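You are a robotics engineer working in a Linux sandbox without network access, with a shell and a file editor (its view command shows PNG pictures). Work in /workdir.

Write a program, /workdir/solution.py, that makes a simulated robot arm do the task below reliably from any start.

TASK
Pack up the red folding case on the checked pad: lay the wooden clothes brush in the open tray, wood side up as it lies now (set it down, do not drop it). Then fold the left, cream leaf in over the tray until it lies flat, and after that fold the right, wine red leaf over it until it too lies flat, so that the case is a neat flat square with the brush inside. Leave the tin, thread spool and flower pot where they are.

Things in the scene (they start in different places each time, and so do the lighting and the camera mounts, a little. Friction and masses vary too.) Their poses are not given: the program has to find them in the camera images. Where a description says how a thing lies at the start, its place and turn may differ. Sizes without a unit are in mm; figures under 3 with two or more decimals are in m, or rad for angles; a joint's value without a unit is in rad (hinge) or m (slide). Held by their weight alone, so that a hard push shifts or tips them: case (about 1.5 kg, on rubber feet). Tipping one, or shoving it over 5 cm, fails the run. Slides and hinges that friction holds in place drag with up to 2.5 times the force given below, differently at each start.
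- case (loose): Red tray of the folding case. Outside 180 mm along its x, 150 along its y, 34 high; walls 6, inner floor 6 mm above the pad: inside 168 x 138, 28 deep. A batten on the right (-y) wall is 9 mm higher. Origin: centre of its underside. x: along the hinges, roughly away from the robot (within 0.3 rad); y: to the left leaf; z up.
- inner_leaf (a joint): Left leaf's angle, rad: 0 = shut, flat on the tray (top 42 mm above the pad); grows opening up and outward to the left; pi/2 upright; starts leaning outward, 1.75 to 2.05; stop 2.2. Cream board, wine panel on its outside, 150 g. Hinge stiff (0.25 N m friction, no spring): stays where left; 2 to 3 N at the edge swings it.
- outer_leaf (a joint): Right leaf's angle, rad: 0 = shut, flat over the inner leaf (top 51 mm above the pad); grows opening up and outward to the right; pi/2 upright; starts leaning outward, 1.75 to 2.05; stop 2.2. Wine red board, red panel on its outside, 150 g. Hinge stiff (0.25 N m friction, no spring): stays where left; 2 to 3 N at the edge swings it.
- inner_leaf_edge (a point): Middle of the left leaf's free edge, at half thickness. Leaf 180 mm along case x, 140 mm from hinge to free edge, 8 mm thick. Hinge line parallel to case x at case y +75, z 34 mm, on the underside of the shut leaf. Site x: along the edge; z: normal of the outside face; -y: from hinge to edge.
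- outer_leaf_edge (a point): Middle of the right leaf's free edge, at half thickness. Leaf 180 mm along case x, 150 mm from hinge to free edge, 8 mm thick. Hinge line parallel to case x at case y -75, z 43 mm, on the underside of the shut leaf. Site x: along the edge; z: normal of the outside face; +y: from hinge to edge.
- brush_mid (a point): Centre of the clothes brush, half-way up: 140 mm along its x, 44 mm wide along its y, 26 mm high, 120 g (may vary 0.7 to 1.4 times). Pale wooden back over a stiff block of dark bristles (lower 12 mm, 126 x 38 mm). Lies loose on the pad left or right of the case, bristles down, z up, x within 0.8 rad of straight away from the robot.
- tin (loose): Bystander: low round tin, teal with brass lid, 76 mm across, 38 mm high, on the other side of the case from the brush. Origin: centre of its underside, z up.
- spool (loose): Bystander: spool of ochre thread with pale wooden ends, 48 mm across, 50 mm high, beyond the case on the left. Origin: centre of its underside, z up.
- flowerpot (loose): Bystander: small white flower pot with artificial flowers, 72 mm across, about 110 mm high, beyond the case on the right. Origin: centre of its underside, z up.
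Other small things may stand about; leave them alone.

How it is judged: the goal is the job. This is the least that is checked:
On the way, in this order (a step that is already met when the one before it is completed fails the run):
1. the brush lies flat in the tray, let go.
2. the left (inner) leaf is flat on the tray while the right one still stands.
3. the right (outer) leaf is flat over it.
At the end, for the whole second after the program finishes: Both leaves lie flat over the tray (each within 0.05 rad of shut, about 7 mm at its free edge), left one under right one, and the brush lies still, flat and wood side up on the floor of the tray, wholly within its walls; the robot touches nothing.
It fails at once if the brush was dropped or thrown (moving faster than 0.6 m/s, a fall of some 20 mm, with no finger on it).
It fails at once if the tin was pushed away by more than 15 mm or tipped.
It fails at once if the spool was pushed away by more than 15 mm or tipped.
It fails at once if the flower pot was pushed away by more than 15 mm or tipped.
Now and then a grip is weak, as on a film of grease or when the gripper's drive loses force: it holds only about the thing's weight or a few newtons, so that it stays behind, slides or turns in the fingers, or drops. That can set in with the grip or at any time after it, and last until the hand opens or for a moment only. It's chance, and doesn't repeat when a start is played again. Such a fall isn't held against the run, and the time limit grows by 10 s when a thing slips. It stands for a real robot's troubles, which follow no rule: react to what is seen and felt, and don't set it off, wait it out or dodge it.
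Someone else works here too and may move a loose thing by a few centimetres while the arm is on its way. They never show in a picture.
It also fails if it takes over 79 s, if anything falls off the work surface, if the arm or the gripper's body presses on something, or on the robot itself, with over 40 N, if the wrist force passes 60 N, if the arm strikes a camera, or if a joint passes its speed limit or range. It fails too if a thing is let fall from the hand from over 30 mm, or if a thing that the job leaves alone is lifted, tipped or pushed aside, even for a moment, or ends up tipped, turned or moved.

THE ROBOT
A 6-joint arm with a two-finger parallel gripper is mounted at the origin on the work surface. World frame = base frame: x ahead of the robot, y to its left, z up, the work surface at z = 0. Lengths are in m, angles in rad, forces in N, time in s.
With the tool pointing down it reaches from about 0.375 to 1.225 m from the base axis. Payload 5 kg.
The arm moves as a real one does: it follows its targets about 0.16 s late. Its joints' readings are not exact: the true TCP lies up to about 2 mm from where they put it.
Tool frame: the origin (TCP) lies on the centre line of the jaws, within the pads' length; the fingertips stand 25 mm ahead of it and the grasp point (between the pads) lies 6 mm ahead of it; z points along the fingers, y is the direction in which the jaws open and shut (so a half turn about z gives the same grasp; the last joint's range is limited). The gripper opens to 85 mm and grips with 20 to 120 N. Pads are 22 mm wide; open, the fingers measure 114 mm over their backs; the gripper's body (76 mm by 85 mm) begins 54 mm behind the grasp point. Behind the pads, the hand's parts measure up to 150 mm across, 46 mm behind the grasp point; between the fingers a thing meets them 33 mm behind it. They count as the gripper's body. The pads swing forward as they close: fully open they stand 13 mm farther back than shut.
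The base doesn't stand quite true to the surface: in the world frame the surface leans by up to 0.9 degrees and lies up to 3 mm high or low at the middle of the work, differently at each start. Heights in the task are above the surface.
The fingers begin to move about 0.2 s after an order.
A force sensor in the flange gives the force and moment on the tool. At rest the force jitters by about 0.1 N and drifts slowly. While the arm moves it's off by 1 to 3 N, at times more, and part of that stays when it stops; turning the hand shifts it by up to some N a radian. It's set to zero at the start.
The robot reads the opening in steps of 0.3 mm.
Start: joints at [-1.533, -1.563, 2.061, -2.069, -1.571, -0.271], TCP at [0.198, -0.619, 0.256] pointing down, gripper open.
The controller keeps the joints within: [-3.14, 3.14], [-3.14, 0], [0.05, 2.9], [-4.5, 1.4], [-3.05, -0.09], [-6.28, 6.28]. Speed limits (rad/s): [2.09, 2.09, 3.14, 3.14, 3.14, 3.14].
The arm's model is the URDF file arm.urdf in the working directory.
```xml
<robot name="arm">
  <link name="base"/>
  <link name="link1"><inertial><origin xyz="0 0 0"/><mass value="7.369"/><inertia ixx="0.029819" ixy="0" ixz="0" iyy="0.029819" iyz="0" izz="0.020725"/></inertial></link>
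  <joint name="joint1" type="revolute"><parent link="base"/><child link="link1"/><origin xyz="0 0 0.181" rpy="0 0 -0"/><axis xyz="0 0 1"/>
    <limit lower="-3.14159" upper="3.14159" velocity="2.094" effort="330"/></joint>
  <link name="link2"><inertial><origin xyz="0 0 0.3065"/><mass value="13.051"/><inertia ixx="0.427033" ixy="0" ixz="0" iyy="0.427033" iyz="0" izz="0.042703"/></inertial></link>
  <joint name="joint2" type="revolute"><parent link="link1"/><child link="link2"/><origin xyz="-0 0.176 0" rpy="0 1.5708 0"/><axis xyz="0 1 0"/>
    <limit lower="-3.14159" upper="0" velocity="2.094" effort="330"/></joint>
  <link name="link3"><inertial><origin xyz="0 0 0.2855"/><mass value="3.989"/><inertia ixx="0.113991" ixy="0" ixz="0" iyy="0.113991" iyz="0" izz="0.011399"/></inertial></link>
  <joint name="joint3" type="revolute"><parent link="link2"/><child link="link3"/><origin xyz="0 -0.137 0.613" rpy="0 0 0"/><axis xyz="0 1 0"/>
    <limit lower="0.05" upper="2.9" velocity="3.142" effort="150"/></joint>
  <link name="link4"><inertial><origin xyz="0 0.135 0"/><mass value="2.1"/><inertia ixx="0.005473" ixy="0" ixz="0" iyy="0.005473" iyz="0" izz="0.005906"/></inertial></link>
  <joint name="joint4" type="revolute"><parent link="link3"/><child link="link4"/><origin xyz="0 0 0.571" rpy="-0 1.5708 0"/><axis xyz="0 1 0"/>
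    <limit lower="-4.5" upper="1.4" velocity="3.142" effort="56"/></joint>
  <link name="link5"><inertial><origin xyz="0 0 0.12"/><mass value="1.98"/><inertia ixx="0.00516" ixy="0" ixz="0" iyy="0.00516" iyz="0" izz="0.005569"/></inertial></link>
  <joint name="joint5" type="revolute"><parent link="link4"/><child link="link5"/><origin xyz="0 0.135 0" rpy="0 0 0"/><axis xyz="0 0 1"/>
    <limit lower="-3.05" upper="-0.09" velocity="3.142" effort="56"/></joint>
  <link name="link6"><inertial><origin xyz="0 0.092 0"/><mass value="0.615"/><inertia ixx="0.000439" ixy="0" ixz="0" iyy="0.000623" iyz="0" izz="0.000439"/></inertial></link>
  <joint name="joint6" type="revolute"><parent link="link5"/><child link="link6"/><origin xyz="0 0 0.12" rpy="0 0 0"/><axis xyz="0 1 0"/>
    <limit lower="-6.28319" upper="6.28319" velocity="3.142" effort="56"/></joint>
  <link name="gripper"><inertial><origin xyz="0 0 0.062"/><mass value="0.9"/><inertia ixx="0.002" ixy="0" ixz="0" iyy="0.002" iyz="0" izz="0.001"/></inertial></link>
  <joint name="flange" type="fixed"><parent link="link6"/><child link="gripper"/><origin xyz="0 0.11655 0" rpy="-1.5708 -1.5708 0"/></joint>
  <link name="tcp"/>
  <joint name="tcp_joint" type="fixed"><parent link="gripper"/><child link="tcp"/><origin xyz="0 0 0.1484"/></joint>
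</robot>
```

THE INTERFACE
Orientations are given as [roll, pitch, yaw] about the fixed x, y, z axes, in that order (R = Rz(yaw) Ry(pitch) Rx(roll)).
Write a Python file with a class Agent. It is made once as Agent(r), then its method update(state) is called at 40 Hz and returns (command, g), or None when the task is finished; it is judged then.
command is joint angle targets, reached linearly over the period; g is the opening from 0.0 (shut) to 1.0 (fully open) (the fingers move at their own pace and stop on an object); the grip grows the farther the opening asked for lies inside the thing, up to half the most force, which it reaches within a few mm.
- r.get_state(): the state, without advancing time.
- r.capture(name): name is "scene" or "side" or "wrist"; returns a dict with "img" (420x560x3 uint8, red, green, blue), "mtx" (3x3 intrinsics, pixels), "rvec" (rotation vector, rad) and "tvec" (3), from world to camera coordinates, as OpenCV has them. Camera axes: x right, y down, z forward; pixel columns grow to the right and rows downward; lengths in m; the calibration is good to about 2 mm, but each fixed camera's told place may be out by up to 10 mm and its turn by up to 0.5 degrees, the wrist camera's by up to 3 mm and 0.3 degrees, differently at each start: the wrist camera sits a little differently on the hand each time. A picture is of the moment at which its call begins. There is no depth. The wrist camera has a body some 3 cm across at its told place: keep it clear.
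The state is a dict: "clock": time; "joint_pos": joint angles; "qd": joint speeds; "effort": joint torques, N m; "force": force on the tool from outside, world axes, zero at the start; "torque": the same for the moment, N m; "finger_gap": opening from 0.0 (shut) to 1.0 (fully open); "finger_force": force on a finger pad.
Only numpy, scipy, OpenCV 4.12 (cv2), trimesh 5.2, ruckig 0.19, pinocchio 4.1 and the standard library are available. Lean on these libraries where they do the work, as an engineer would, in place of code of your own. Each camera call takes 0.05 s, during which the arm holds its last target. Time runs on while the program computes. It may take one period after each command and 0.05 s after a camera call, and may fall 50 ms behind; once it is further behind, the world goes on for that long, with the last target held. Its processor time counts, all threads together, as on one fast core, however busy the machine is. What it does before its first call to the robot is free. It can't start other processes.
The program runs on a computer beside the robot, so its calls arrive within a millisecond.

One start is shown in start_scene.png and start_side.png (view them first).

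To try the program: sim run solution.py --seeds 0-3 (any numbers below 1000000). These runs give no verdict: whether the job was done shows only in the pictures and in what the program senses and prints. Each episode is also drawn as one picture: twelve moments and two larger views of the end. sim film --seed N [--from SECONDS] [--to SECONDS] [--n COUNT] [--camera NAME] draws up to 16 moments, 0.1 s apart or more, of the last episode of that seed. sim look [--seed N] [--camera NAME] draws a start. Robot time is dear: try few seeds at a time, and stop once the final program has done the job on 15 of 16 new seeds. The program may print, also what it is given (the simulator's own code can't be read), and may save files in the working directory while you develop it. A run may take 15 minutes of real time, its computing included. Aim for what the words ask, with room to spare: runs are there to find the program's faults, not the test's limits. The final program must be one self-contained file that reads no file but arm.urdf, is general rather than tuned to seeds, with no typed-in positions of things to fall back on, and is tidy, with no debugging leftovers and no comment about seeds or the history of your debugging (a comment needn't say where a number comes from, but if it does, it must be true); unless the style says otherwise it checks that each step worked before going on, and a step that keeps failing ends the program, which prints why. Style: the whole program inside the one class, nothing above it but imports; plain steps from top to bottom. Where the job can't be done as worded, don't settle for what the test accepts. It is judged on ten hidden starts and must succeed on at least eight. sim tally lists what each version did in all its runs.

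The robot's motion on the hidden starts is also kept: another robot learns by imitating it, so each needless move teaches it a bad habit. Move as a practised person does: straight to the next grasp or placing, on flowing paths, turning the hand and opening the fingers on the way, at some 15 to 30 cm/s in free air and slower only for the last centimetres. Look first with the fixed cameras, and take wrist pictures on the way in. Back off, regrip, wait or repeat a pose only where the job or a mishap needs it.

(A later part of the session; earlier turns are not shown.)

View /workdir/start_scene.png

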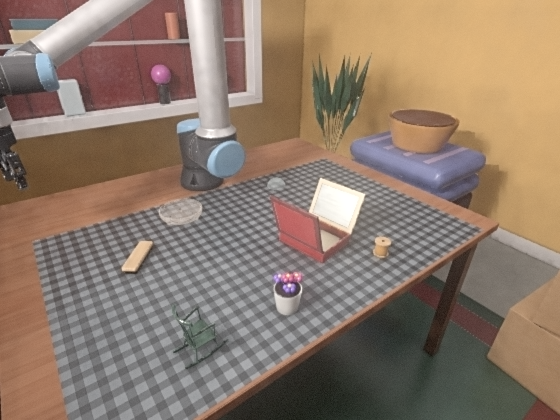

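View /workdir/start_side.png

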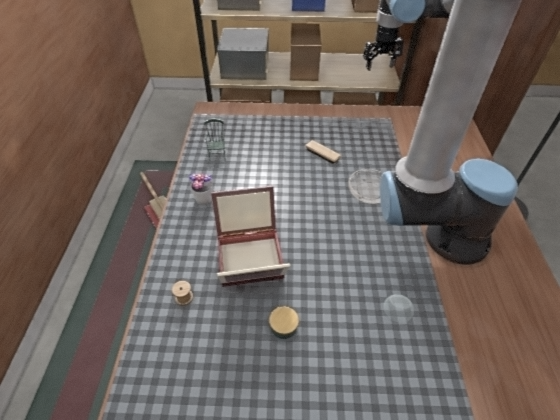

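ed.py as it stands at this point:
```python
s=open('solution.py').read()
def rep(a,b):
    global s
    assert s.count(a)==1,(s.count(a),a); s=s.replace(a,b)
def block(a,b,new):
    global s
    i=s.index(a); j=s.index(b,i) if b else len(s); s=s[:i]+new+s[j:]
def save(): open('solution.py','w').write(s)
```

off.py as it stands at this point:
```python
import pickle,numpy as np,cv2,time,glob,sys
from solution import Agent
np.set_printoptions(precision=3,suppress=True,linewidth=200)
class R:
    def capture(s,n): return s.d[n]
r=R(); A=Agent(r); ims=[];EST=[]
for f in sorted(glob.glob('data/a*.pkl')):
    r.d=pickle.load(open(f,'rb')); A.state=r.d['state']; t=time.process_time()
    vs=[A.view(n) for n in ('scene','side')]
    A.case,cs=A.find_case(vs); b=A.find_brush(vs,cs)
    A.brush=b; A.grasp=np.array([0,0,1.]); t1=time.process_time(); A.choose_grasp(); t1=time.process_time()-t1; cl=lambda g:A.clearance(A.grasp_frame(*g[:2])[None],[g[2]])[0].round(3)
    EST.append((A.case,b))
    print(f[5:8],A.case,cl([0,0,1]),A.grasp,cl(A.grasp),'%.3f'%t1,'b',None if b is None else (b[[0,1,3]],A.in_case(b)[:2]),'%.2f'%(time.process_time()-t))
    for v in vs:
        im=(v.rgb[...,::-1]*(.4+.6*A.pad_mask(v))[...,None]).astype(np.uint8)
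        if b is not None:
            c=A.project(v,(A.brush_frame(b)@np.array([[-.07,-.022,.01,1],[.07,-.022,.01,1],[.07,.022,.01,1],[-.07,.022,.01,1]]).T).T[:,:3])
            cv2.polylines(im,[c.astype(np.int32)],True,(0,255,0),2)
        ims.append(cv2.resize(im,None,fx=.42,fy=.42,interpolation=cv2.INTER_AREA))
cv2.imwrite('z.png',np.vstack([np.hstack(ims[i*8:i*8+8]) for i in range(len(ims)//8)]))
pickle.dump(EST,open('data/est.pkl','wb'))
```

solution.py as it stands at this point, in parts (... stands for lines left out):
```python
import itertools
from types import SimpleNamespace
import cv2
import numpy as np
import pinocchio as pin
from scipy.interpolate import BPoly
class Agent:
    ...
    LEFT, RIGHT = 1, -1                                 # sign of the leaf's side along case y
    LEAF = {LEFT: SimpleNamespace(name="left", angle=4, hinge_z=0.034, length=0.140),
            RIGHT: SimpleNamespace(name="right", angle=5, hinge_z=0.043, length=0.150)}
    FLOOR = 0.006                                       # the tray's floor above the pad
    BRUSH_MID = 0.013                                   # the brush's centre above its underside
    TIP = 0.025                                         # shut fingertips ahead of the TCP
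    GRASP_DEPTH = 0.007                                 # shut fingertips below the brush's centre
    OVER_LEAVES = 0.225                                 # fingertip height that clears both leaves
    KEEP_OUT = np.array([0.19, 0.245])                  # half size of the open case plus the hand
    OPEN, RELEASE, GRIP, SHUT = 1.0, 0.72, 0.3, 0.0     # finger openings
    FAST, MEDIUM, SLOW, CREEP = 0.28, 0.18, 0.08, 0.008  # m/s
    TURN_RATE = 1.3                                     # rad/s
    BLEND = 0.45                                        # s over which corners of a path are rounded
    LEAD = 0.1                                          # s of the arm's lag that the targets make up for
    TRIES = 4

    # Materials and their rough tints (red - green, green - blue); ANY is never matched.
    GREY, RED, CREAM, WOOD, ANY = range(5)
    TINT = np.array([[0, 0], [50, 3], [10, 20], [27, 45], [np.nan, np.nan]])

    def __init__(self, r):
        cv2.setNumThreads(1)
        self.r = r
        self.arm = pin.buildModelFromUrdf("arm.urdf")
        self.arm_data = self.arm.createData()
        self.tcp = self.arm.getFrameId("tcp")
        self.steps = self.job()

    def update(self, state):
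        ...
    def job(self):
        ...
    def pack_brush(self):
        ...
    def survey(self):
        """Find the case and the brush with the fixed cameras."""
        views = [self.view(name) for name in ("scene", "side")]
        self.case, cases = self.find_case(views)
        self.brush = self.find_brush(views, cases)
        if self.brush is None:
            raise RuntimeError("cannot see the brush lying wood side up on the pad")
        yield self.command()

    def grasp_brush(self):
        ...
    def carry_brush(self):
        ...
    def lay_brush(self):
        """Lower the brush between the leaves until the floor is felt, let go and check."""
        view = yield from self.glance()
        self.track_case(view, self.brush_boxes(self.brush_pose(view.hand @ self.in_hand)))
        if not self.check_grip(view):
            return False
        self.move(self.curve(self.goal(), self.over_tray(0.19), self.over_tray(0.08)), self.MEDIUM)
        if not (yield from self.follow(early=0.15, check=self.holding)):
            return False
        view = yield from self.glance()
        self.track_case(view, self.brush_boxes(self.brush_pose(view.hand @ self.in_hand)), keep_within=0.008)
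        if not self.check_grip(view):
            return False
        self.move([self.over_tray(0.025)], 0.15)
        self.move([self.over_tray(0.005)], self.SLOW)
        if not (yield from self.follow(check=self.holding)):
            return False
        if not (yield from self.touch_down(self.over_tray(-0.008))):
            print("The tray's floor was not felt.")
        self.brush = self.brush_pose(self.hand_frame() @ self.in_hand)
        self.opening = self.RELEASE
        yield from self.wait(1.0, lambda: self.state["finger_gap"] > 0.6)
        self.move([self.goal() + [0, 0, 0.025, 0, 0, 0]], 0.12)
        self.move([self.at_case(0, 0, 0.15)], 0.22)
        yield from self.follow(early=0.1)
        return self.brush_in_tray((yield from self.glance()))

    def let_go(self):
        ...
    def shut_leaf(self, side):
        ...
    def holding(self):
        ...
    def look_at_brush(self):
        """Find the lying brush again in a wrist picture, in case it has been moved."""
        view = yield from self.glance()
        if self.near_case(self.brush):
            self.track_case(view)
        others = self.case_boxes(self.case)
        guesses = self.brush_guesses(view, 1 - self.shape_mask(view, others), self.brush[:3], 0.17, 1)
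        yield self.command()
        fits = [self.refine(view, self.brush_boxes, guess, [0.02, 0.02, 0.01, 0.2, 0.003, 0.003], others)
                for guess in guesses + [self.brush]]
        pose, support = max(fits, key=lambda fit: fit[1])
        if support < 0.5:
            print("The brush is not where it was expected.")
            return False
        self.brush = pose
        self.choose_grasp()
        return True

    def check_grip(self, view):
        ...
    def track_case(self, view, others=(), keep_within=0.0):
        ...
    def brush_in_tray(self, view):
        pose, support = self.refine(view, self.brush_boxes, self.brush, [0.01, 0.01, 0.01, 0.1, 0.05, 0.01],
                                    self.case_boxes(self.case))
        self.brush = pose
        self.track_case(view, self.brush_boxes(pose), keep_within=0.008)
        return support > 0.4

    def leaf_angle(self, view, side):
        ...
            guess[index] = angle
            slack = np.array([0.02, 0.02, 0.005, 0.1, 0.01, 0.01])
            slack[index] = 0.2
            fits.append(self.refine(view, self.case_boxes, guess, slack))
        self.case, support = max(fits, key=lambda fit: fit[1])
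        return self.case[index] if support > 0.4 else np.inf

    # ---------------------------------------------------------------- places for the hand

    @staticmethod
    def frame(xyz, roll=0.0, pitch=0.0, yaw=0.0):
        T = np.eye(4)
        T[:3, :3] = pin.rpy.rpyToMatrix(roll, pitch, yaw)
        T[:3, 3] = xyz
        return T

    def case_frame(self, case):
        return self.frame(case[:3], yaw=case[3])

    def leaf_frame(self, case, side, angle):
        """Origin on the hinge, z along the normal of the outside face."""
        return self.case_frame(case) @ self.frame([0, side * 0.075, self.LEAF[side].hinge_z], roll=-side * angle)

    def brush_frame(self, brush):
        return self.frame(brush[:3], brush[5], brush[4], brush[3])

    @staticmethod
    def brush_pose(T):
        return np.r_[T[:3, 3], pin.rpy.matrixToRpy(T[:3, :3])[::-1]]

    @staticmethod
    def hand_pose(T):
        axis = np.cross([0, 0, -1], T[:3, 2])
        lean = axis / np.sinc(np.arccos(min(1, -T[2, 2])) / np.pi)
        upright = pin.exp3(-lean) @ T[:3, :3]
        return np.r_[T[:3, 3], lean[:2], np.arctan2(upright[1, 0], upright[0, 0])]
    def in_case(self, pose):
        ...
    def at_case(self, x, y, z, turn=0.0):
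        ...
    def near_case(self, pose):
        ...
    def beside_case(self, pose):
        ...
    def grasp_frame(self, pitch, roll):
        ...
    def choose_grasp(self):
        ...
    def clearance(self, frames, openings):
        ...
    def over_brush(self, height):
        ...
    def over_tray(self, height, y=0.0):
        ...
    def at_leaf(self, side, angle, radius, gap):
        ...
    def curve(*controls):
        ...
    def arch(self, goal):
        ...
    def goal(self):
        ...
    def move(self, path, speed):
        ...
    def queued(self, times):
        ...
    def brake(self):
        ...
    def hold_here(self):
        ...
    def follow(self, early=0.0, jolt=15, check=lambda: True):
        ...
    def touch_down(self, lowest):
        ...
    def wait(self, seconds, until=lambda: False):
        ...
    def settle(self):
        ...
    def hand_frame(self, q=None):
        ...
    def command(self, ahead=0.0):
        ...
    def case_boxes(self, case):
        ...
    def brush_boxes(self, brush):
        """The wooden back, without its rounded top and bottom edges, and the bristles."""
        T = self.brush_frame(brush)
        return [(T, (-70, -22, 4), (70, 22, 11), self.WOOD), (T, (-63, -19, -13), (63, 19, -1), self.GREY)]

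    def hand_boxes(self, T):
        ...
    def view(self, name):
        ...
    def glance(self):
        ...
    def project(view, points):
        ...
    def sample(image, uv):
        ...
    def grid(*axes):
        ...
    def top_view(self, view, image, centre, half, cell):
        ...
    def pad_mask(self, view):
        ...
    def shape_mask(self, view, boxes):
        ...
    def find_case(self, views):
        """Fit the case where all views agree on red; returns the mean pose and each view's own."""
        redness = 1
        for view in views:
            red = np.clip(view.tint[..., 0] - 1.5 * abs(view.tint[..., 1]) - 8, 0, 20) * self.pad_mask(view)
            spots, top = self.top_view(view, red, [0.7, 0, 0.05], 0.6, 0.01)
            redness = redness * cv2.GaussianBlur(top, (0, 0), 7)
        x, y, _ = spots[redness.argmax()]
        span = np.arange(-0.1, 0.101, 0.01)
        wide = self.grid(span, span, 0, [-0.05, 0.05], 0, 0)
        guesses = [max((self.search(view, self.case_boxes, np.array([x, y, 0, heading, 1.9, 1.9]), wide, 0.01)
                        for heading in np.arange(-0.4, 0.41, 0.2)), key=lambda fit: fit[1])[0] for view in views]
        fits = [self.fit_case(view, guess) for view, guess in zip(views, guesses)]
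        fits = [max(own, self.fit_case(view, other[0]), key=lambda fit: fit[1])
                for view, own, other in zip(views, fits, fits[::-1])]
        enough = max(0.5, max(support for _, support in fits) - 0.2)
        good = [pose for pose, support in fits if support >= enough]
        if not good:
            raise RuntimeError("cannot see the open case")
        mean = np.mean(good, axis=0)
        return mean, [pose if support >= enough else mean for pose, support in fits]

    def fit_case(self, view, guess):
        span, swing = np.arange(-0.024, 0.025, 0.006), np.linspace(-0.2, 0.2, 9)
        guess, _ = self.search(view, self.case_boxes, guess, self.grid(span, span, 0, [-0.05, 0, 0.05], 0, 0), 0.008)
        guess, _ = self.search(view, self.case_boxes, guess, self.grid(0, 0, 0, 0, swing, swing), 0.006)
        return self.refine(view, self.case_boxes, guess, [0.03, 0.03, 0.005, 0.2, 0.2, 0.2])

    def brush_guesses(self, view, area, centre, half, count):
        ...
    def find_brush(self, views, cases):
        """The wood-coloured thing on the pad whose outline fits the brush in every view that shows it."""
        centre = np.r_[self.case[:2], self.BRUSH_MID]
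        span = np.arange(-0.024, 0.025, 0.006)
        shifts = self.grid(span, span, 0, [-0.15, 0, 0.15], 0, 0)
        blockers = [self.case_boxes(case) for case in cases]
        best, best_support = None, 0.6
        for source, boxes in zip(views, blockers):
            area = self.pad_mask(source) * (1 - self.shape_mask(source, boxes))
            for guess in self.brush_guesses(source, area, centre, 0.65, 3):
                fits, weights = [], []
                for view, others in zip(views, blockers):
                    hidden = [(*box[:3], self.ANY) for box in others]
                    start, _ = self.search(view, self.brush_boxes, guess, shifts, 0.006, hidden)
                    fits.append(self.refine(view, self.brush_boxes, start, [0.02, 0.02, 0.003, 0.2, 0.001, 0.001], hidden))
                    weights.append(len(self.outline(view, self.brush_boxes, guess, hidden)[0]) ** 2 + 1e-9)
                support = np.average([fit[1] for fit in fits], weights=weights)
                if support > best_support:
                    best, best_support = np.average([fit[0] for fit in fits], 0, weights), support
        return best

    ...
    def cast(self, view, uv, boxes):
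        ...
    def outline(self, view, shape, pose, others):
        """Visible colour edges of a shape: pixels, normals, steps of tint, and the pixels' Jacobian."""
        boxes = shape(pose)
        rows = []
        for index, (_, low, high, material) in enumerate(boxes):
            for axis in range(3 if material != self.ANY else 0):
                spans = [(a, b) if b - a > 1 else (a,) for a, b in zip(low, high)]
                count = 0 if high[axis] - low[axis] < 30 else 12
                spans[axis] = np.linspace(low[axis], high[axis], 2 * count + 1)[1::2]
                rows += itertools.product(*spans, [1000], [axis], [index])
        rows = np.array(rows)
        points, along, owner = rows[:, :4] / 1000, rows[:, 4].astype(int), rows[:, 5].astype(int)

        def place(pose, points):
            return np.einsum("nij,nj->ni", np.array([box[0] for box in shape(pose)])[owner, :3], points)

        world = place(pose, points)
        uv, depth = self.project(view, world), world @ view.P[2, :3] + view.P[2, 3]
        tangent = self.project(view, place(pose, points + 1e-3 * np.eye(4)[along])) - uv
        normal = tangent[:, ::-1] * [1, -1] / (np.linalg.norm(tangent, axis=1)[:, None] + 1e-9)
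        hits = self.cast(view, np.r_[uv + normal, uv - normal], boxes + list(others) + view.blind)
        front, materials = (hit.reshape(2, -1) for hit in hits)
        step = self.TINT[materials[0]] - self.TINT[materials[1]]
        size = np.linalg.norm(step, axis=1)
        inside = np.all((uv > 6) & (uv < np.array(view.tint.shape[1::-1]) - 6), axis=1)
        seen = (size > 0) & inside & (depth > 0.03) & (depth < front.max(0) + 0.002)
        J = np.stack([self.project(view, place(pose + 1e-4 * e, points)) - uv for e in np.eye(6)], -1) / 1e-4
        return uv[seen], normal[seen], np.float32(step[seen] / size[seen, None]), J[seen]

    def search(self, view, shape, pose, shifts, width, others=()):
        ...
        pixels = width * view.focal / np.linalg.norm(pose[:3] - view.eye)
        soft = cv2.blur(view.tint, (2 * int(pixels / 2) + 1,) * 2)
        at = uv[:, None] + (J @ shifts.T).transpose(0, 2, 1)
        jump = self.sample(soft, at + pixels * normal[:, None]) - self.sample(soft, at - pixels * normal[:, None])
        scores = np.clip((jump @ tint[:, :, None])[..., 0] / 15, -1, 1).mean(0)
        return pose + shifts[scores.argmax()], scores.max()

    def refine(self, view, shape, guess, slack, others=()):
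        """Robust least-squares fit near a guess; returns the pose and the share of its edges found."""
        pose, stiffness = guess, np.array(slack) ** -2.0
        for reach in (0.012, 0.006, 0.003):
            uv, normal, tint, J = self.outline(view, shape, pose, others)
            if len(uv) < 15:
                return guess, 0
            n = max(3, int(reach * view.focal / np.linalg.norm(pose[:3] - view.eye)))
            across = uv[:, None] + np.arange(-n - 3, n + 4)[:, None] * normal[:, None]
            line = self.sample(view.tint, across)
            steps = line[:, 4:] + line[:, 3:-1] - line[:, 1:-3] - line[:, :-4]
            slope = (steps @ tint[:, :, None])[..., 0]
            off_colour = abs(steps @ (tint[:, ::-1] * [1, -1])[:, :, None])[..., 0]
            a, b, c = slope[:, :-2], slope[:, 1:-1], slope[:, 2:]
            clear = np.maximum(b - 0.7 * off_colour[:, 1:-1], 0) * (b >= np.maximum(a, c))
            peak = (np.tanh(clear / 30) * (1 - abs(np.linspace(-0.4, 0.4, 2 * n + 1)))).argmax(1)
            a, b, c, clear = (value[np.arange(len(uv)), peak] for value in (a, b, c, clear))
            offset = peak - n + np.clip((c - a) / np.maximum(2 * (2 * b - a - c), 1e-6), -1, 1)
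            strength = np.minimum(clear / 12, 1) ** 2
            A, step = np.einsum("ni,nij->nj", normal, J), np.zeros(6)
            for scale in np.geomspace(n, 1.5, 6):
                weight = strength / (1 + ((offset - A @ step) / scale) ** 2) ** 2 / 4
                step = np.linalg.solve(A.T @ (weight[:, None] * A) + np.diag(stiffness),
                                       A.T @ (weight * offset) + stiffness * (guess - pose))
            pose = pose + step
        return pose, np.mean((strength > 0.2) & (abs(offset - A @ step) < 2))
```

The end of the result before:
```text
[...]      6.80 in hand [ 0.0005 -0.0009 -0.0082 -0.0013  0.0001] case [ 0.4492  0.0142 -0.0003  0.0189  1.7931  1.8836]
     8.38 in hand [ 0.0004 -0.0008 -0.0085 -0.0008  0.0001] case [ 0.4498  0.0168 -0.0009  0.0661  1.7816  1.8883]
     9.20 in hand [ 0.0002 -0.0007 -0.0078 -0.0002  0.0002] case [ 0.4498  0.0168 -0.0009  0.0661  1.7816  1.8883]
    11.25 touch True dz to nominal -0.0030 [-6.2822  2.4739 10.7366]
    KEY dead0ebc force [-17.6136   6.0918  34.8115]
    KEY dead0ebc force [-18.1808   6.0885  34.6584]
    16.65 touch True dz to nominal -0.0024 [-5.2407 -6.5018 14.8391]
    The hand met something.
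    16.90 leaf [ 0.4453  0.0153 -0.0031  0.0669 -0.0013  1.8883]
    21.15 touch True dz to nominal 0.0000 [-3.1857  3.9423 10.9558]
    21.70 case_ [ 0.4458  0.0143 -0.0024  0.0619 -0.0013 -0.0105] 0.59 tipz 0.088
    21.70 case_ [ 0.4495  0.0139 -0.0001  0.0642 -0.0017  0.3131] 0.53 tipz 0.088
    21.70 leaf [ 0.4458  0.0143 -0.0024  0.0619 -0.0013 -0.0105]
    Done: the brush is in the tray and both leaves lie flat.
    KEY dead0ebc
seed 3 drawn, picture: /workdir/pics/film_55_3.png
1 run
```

```bash
cd /workdir; cat > show.py <<'E'
import pickle,numpy as np,cv2,sys
from solution import Agent
np.set_printoptions(precision=4,suppress=True,linewidth=200)
class R:
    def capture(s,n): return s.d
r=R();A=Agent(r); ims=[]
for arg in sys.argv[1:]:
    seed,ks=arg.split(':'); log,S=pickle.load(open(f'data/r{seed}.pkl','rb'))
    for k in map(int,ks.split(',')):
        s=S[k]; r.d=s; A.state=s['st']; v=A.view('wrist'); im=s['img'][...,::-1].copy()
        case=[l[4] for l in log if l[0]['clock']>=s['st']['clock']][1]
        for a in A.outline(v,A.case_boxes,case,[])[0]: cv2.circle(im,tuple(int(x) for x in a+.5),1,(255,0,0),-1)
        cv2.putText(im,'%s #%d t=%.1f'%(seed,k,s['st']['clock']),(5,15),0,.5,(0,255,0)); ims.append(im)
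while len(ims)%3: ims.append(ims[0]*0)
cv2.imwrite('z.png',np.vstack([np.hstack(ims[i:i+3]) for i in range(0,len(ims),3)]))
E
python show.py 22:3,5,6,7,10 21:5,6,7,9 20:2,3,4
```

View /workdir/z.png

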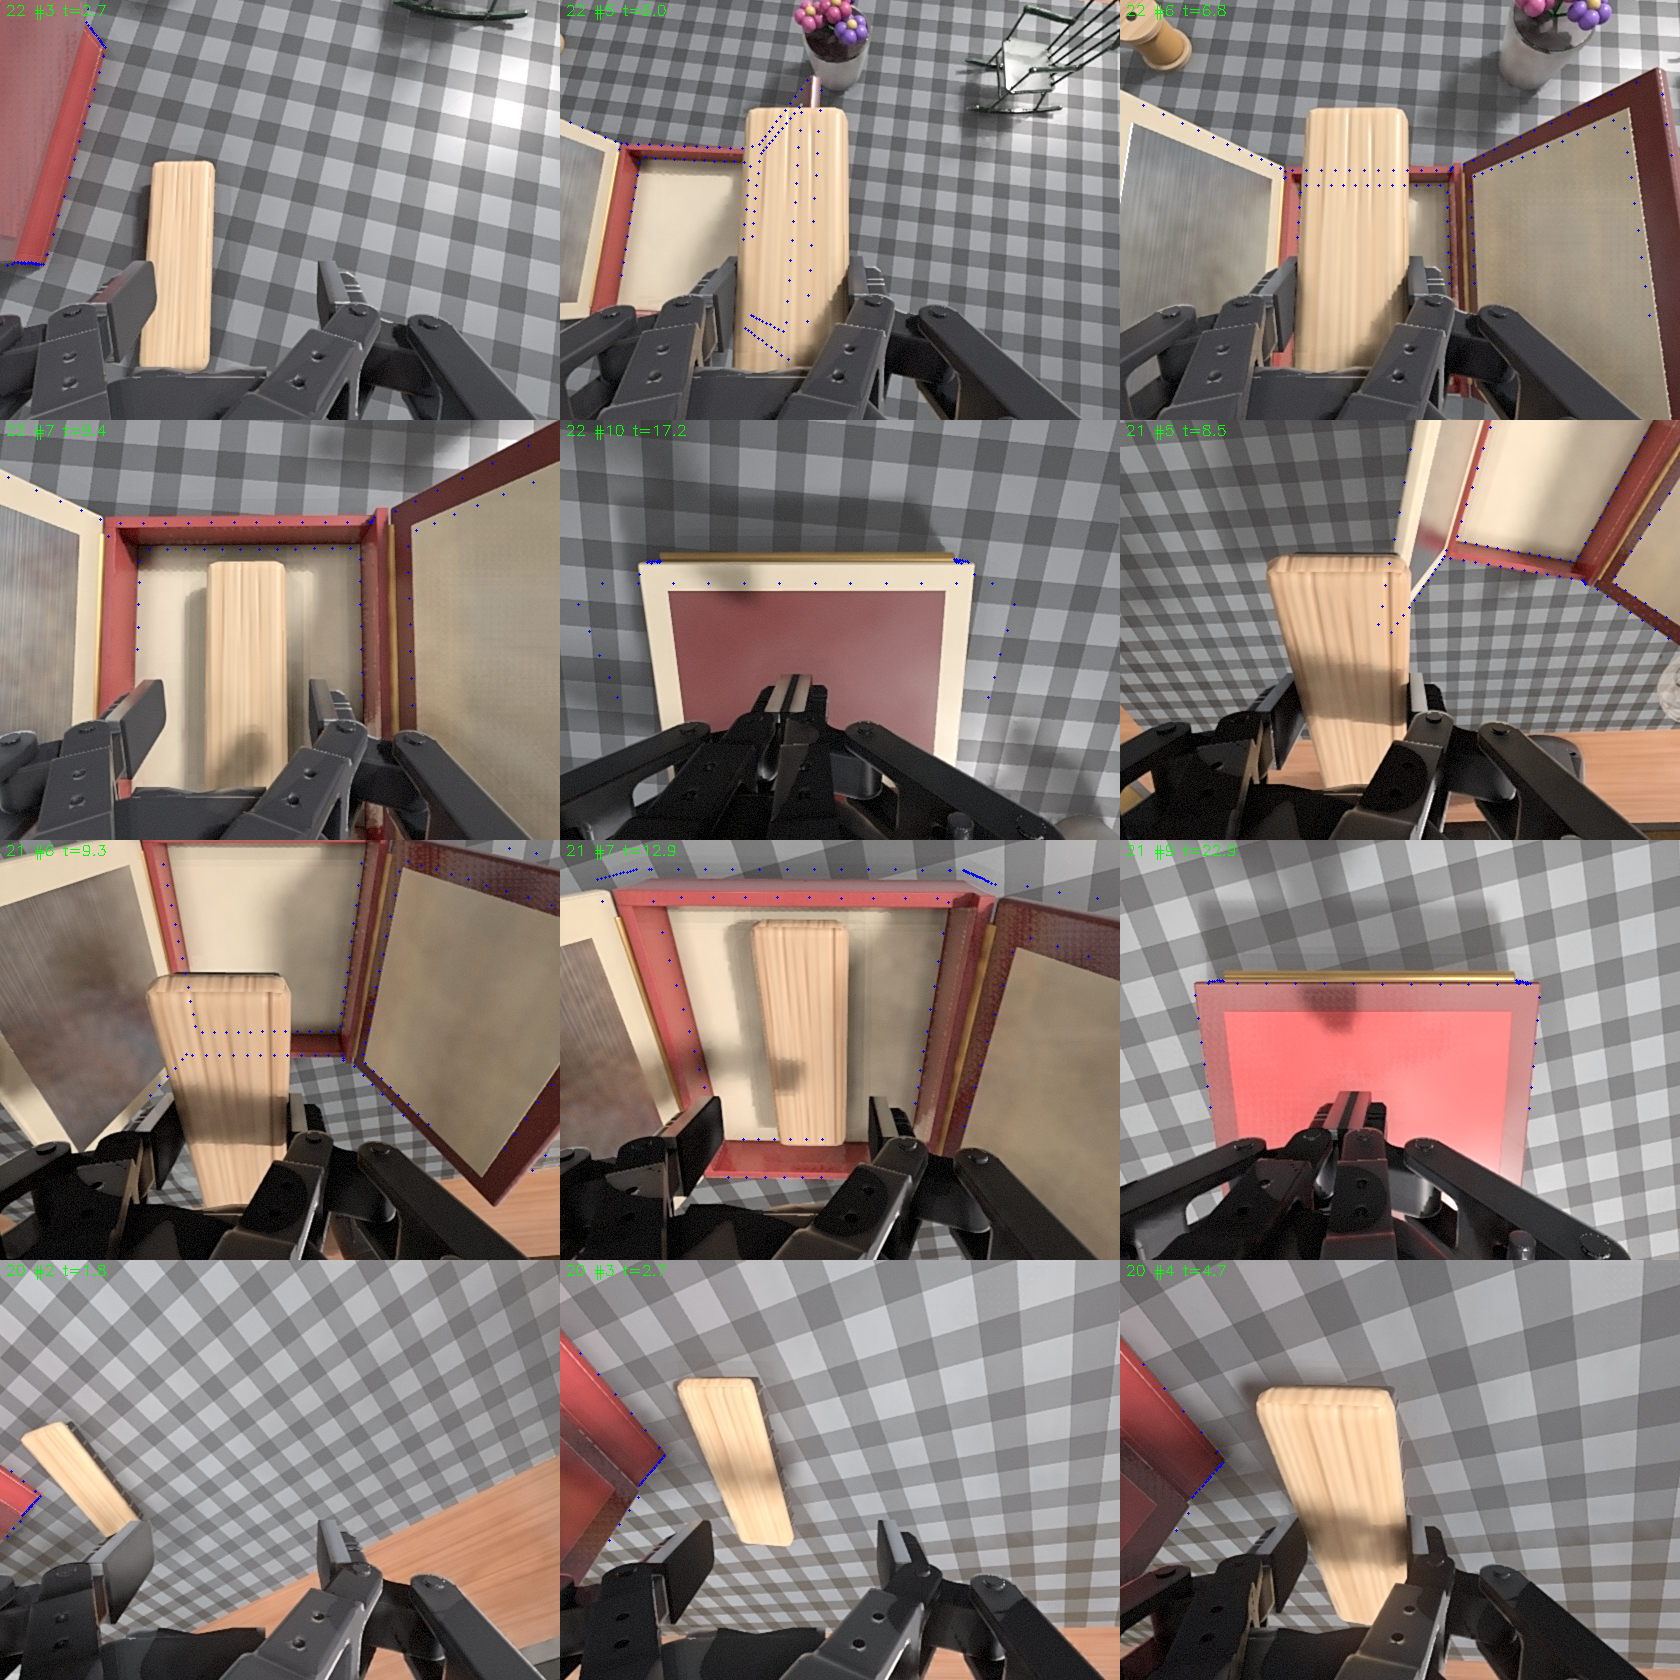

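```bash
cd /workdir; python - <<'E'
from ed import *
import re
# fits become named results
rep('''        return pose, np.mean((strength > 0.2) & (abs(offset - A @ step) < 2))''','''        support = np.mean((strength > 0.2) & (abs(offset - A @ step) < 2))
        return SimpleNamespace(pose=pose, support=support, edges=len(uv), spread=np.linalg.inv(information))''')
rep('''                step = np.linalg.solve(A.T @ (weight[:, None] * A) + np.diag(stiffness),
                                       A.T @ (weight * offset) + stiffness * (guess - pose))''','''                information = A.T @ (weight[:, None] * A) + np.diag(stiffness)
                step = np.linalg.solve(information, A.T @ (weight * offset) + stiffness * (guess - pose))''')
rep("                return guess, 0\n","                return SimpleNamespace(pose=guess, support=0, edges=0, spread=np.diag(1 / stiffness))\n")
rep('''"""Robust least-squares fit near a guess; returns the pose and the share of its edges found."""''','''"""Robust least-squares fit near a guess: pose, share of its edge points found, their number, covariance."""''')
rep('''    def refine(self, view, shape, guess, slack''','''    @staticmethod
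    def best(fits):
        return max(fits, key=lambda fit: fit.support)

    def refine(self, view, shape, guess, slack''')
rep('''        normal = tangent[:, ::-1] * [1, -1] / (np.linalg.norm(tangent, axis=1)[:, None] + 1e-9)
''','''        length = np.linalg.norm(tangent, axis=1) + 1e-9
        normal = tangent[:, ::-1] * [1, -1] / length[:, None]
        broadside = length * depth > 0.35e-3 * view.focal
''')
rep("seen = (size > 0) & inside & ","seen = (size > 0) & inside & broadside & ")
block('''        fits = [max(own, self.fit_case''','    def fit_case(','''        fits = [self.best([own, self.fit_case(view, other.pose)]) for view, own, other in zip(views, fits, fits[::-1])]
        enough = max(0.5, self.best(fits).support - 0.2)
        good = [fit.pose for fit in fits if fit.support >= enough]
        if not good:
            raise RuntimeError("cannot see the open case")
        mean = np.mean(good, axis=0)
        return mean, [fit.pose if fit.support >= enough else mean for fit in fits]

''')
block("                fits, weights = [], []","        return best\n",'''                fits = []
                for view, others in zip(views, blockers):
                    hidden = [(*box[:3], self.ANY) for box in others]
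                    start, _ = self.search(view, self.brush_boxes, guess, shifts, 0.006, hidden)
                    fits.append(self.refine(view, self.brush_boxes, start, self.LYING, hidden))
                weights = [fit.edges ** 2 + 1e-9 for fit in fits]
                support = np.average([fit.support for fit in fits], weights=weights)
                if support > best_support:
                    best, best_support = np.average([fit.pose for fit in fits], 0, weights), support
''')
rep("    def __init__(self, r):",'''    # How far a fit may stray from its guess, per pose coordinate.
    LYING = np.array([0.02, 0.02, 0.006, 0.2, 0.002, 0.002])        # a brush that lies flat
    STANDING = np.array([0.015, 0.015, 0.008, 0.08, 0.06, 0.06])    # the case

    def __init__(self, r):''')
block('        fits = [self.refine(view, self.brush_boxes, guess, [0.02','    # ---------------------------------------------------------------- places','''        fit = self.best(self.refine(view, self.brush_boxes, guess, self.LYING, others)
                        for guess in guesses + [self.brush])
        if fit.support < 0.5:
            print("The brush is not where it was expected.")
            return False
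        self.brush = fit.pose
        self.choose_grasp()
        return True

    def check_grip(self, view):
        """Measure how the brush sits between the fingers; it counts as tipped only if clearly so."""
        guess, others = self.brush_pose(view.hand @ self.in_hand), self.case_boxes(self.case)
        level, tipped = (self.refine(view, self.brush_boxes, guess, [0.01, 0.01, 0.01, 0.02, pitch, 0.002], others)
                         for pitch in (0.002, 0.2))
        fit = self.best([level, tipped]) if abs(tipped.pose[4] - guess[4]) > 0.06 else level
        if fit.support < 0.5:
            print("The brush has shifted in the fingers.")
            return False
        self.in_hand = np.linalg.inv(view.hand) @ self.brush_frame(fit.pose)
        return True

    def track_case(self, view, others=()):
        """Update the case's pose from a wrist picture; if it has been moved, forget where it stood."""
        span = np.arange(-0.048, 0.049, 0.008)
        shifts = self.grid(span, span, 0, [-0.12, 0, 0.12], 0, 0)
        start, _ = self.search(view, self.case_boxes, self.case, shifts, 0.008, others)
        near, far = (self.refine(view, self.case_boxes, guess, self.STANDING, others) for guess in (self.case, start))
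        fit = far if far.support > near.support + 0.1 else near
        if fit.support > 0.5:
            jump = (fit.pose - self.case) * [1, 1, 0, 1, 0, 0]
            if np.linalg.norm(jump[:2]) > 0.01 or abs(jump[3]) > 0.05:
                self.spread = self.spread + np.diag(jump ** 2)
            self.blend_case(fit)

    def blend_case(self, fit):
        """Kalman update; a fit is trusted less than its edges suggest, as they share their errors."""
        noise = 9 * fit.spread + np.diag([0.002, 0.002, 0.001, 0.005, 0.01, 0.01]) ** 2
        gain = self.spread @ np.linalg.inv(self.spread + noise)
        self.case = self.case + gain @ (fit.pose - self.case)
        self.spread = self.spread - gain @ self.spread

    def set_case(self, index, value, error):
        """Replace one coordinate of the case's pose with what was felt."""
        self.case[index] = value
        self.spread[index, :] = self.spread[:, index] = 0
        self.spread[index, index] = error ** 2

    def brush_in_tray(self, view):
        fit = self.refine(view, self.brush_boxes, self.brush, [0.01, 0.01, 0.01, 0.1, 0.05, 0.01],
                          self.case_boxes(self.case))
        self.brush = fit.pose
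        self.track_case(view, self.brush_boxes(fit.pose))
        return fit.support > 0.4

    def leaf_looks_flat(self, view, side):
        index = self.LEAF[side].angle
        self.set_case(index, 0, 0.1)
        fit = self.refine(view, self.case_boxes, self.case, np.where(np.arange(6) == index, 0.1, self.STANDING / 2))
        if fit.support < 0.5 or fit.pose[index] > 0.06:
            return False
        self.blend_case(fit)
        return True

    def measure_leaf(self, side):
        """Try every angle of a leaf against all three cameras."""
        index = self.LEAF[side].angle
        views = [self.view(name) for name in ("wrist", "scene", "side")]
        span = np.arange(-0.024, 0.025, 0.006)
        results = []
        for angle in np.arange(0, 2.2, 0.15):
            self.set_case(index, angle, 0.1)
            fits = []
            for view in views:
                start, _ = self.search(view, self.case_boxes, self.case, self.grid(span, span, 0, 0, 0, 0), 0.006)
                fits.append(self.refine(view, self.case_boxes, start, self.STANDING))
            results.append((sum(fit.support for fit in fits), np.median([fit.pose[index] for fit in fits])))
        self.set_case(index, max(results)[1], 0.05)
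        self.track_case(views[0])
        yield self.command()

''')
rep("        self.case, cases = self.find_case(views)\n","        self.case, cases = self.find_case(views)\n        self.spread = np.diag(self.STANDING ** 2)\n")
rep(", keep_within=0.008)",")")
rep('''        """The wooden back, without its rounded top and bottom edges, and the bristles."""
        T = self.brush_frame(brush)
        return [(T, (-70, -22, 4), (70, 22, 11), self.WOOD), (T''','''        """The wooden back, as two boxes for its rounded edges, and the bristles."""
        T = self.brush_frame(brush)
        return [(T, (-70, -22, 3), (70, 22, 9), self.WOOD), (T, (-67, -19, -1), (67, 19, 13), self.WOOD),
                (T''')
save()
E
sed -i 's/A.case,cs=A.find_case(vs)/A.case,cs=A.find_case(vs); A.spread=np.diag(A.STANDING**2)/' off.py
cat > t5.py <<'E'
import pickle,numpy as np,cv2,sys
from solution import Agent
np.set_printoptions(precision=4,suppress=True,linewidth=200)
class R:
    def capture(s,n): return s.d
r=R();A=Agent(r)
def V(s):
    r.d=s;A.state=s['st'];return A.view('wrist')
for seed,ks in ((1,range(2,10)),(3,range(2,10)),(21,range(2,10)),(22,range(2,8)),(20,[2,3,4]),(20,range(7,15))):
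    log,S=pickle.load(open(f'data/r{seed}.pkl','rb')); ks=list(ks); print('seed',seed)
    A.case=S[ks[0]]['est']['case'].copy(); A.spread=np.diag(A.STANDING**2)
    for i,k in enumerate(ks):
        v=V(S[k]); nxt=S[min(k+1,len(S)-1)]['est']
        if i<2:
            if A.near_case(nxt['brush']): A.track_case(v)
            f=A.refine(v,A.brush_boxes,nxt['brush'],A.LYING,A.case_boxes(A.case)); o=('brush',f.pose[:4],round(f.support,2))
        elif i<5:
            A.in_hand=S[k]['est']['in_hand']; g=A.brush_pose(v.hand@A.in_hand)
            if i>2: A.track_case(v,A.brush_boxes(g))
            ok=A.check_grip(v); f=A.refine(v,A.brush_boxes,A.brush_pose(v.hand@A.in_hand),[.01,.01,.01,.02,.002,.002],A.case_boxes(A.case)); o=('hand',A.brush_pose(A.in_hand)[:5],round(f.support,2))
        elif i==5:
            A.brush=S[k]['est']['brush']; o=(A.brush_in_tray(v),A.brush)
        else:
            o=(A.leaf_looks_flat(v,1 if i==6 else -1),A.refine(v,A.case_boxes,A.case,A.STANDING/2).support)
        print('  %.3f'%v.hand[2,3],A.case,'sz %.4f'%np.sqrt(A.spread[2,2]),*o)
E
python t5.py
```

```text
seed 1
  0.196 [ 0.5723 -0.0564 -0.0039  0.2667  1.8321  1.903 ] sz 0.0080 brush [ 0.4652 -0.4028  0.0163 -0.5266] 0.95
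  0.114 [ 0.5723 -0.0564 -0.0039  0.2667  1.8321  1.903 ] sz 0.0080 brush [ 0.466  -0.4042  0.0176 -0.5202] 0.94
  0.020 [ 0.5723 -0.0564 -0.0039  0.2667  1.8321  1.903 ] sz 0.0080 hand [ 0.0007 -0.0037 -0.0041  0.0017  0.    ] 0.9
  0.231 [ 0.5691 -0.0532  0.0005  0.2799  1.8331  1.9039] sz 0.0035 hand [ 0.0009 -0.004  -0.0029  0.007   0.0195] 0.88
  0.174 [ 0.5711 -0.0538  0.0004  0.2872  1.829   1.8831] sz 0.0026 hand [ 0.0005 -0.004  -0.0041  0.0031  0.0217] 0.88
  0.069 [ 0.5718 -0.0541  0.0009  0.2876  1.8295  1.8799] sz 0.0017 True [ 0.5687 -0.054   0.0203  0.2858  0.0424 -0.0009]
  0.089 [ 0.5718 -0.0559  0.0012  0.2881 -0.0119  1.8726] sz 0.0014 True 0.9622641509433962
  0.092 [ 0.572  -0.0568  0.0013  0.2887 -0.0117 -0.0057] sz 0.0014 True 0.7111111111111111
seed 3
  0.220 [ 0.4492  0.0142 -0.0003  0.0189  1.7931  1.8836] sz 0.0080 brush [ 0.3409  0.3914  0.0097 -0.4899] 1.0
  0.098 [ 0.4492  0.0142 -0.0003  0.0189  1.7931  1.8836] sz 0.0080 brush [ 0.3423  0.3921  0.0103 -0.4962] 0.94
  0.012 [ 0.4492  0.0142 -0.0003  0.0189  1.7931  1.8836] sz 0.0080 hand [ 0.0005 -0.0009 -0.0101 -0.0025  0.    ] 0.89
  0.229 [ 0.45    0.0167 -0.0007  0.0626  1.7825  1.8865] sz 0.0027 hand [ 0.0004 -0.0008 -0.0104 -0.      0.0001] 0.89
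  0.165 [ 0.4475  0.0171 -0.0014  0.0611  1.7836  1.8858] sz 0.0023 hand [ 0.0002 -0.0008 -0.0088  0.0023  0.0002] 0.91
  0.068 [ 0.4471  0.0174 -0.0015  0.0594  1.7837  1.8886] sz 0.0016 True [ 0.4496  0.0172  0.0152  0.0656 -0.0059 -0.0003]
  0.040 [ 0.4466  0.0167 -0.0021  0.0611 -0.0142  1.8908] sz 0.0013 True 0.9767441860465116
  0.088 [ 0.4464  0.0164 -0.0022  0.0623 -0.0132 -0.0106] sz 0.0012 True 0.7555555555555555
seed 21
  0.231 [ 0.5178  0.0634  0.0048 -0.2199  1.9733  2.0336] sz 0.0052 brush [0.4296 0.2563 0.0181 0.4338] 0.99
  0.104 [ 0.5182  0.0635  0.0047 -0.2254  1.9681  2.0345] sz 0.0043 brush [0.4289 0.2567 0.0161 0.4342] 0.97
  0.048 [ 0.5182  0.0635  0.0047 -0.2254  1.9681  2.0345] sz 0.0043 hand [-0.0011 -0.0017  0.0005  0.0066  0.4499] 0.93
  0.246 [ 0.5177  0.0629  0.0047 -0.227   1.9593  2.0438] sz 0.0026 hand [-0.0013 -0.0011  0.0007 -0.0021  0.4499] 0.93
  0.184 [ 0.5163  0.0621  0.0038 -0.2291  1.9617  2.0417] sz 0.0014 hand [-0.0015 -0.0013  0.0003  0.003   0.4501] 0.95
  0.076 [ 0.5156  0.0619  0.0037 -0.2296  1.9625  2.0435] sz 0.0011 True [ 0.519   0.0631  0.0204 -0.2241  0.0202 -0.001 ]
  0.097 [ 0.5146  0.0617  0.0034 -0.2295  0.0002  2.0462] sz 0.0010 True 1.0
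  0.094 [ 0.5142  0.0616  0.0033 -0.229   0.0012 -0.0062] sz 0.0010 True 0.6976744186046512
seed 22
  0.189 [ 0.5767 -0.0444 -0.0019  0.1058  1.8945  2.0528] sz 0.0053 brush [ 0.5247 -0.2272  0.0105  0.2636] 0.99
  0.100 [ 0.5782 -0.044  -0.0033  0.1037  1.8945  2.0528] sz 0.0033 brush [ 0.5273 -0.2268  0.0049  0.268 ] 1.0
  0.028 [ 0.5782 -0.044  -0.0033  0.1037  1.8945  2.0528] sz 0.0033 hand [ 0.0029 -0.0009 -0.0076 -0.0024 -0.45  ] 0.93
  0.228 [ 0.5789 -0.0445 -0.0038  0.1017  1.895   2.0305] sz 0.0029 hand [ 0.003  -0.0008 -0.0069 -0.0046 -0.45  ] 0.85
  0.163 [ 0.5797 -0.0458 -0.002   0.109   1.8874  2.0307] sz 0.0017 hand [ 0.0029 -0.001  -0.0071 -0.0009 -0.45  ] 0.85
  0.060 [ 0.5804 -0.0458 -0.0019  0.11    1.8899  2.0308] sz 0.0014 True [ 0.5805 -0.0465  0.0157  0.1127  0.0013 -0.0003]
seed 20
  0.197 [ 0.4724 -0.0337  0.001  -0.0698  1.9287  1.7668] sz 0.0069 brush [ 0.3581 -0.1701  0.0136 -0.2615] 1.0
  0.092 [ 0.4696 -0.0298  0.0023 -0.0064  1.9287  1.7586] sz 0.0059 brush [ 0.3592 -0.1719  0.0137 -0.2601] 1.0
  0.058 [ 0.4696 -0.0298  0.0023 -0.0064  1.9287  1.7586] sz 0.0059 hand [ 0.0055 -0.003   0.0076 -0.023   0.5668] 0.7
seed 20
  0.223 [ 0.4665 -0.0286  0.0012  0.0197  1.9075  1.7468] sz 0.0072 brush [ 0.3708 -0.2672  0.0178 -0.0919] 0.98
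  0.103 [ 0.4665 -0.0286  0.0012  0.0197  1.9075  1.7468] sz 0.0072 brush [ 0.3701 -0.2663  0.0166 -0.0919] 0.98
  0.022 [ 0.4665 -0.0286  0.0012  0.0197  1.9075  1.7468] sz 0.0072 hand [ 0.0018 -0.001  -0.0081 -0.0008  0.0001] 0.9
  0.232 [ 0.467  -0.0311  0.0028  0.0274  1.9075  1.7563] sz 0.0032 hand [ 0.0017 -0.001  -0.0086 -0.0011  0.0001] 0.9
  0.171 [ 0.4682 -0.0316  0.003   0.026   1.9103  1.756 ] sz 0.0021 hand [ 0.0016 -0.0011 -0.0093 -0.0003  0.0001] 0.89
  0.073 [ 0.4689 -0.0316  0.0029  0.0257  1.911   1.7569] sz 0.0014 True [ 0.467  -0.0323  0.0212  0.0325  0.0084 -0.0008]
  0.090 [ 0.4691 -0.0322  0.0025  0.0262 -0.0128  1.7567] sz 0.0012 True 0.9642857142857143
  0.092 [ 0.4693 -0.0326  0.0025  0.027  -0.0124 -0.0159] sz 0.0012 True 0.7555555555555555
```

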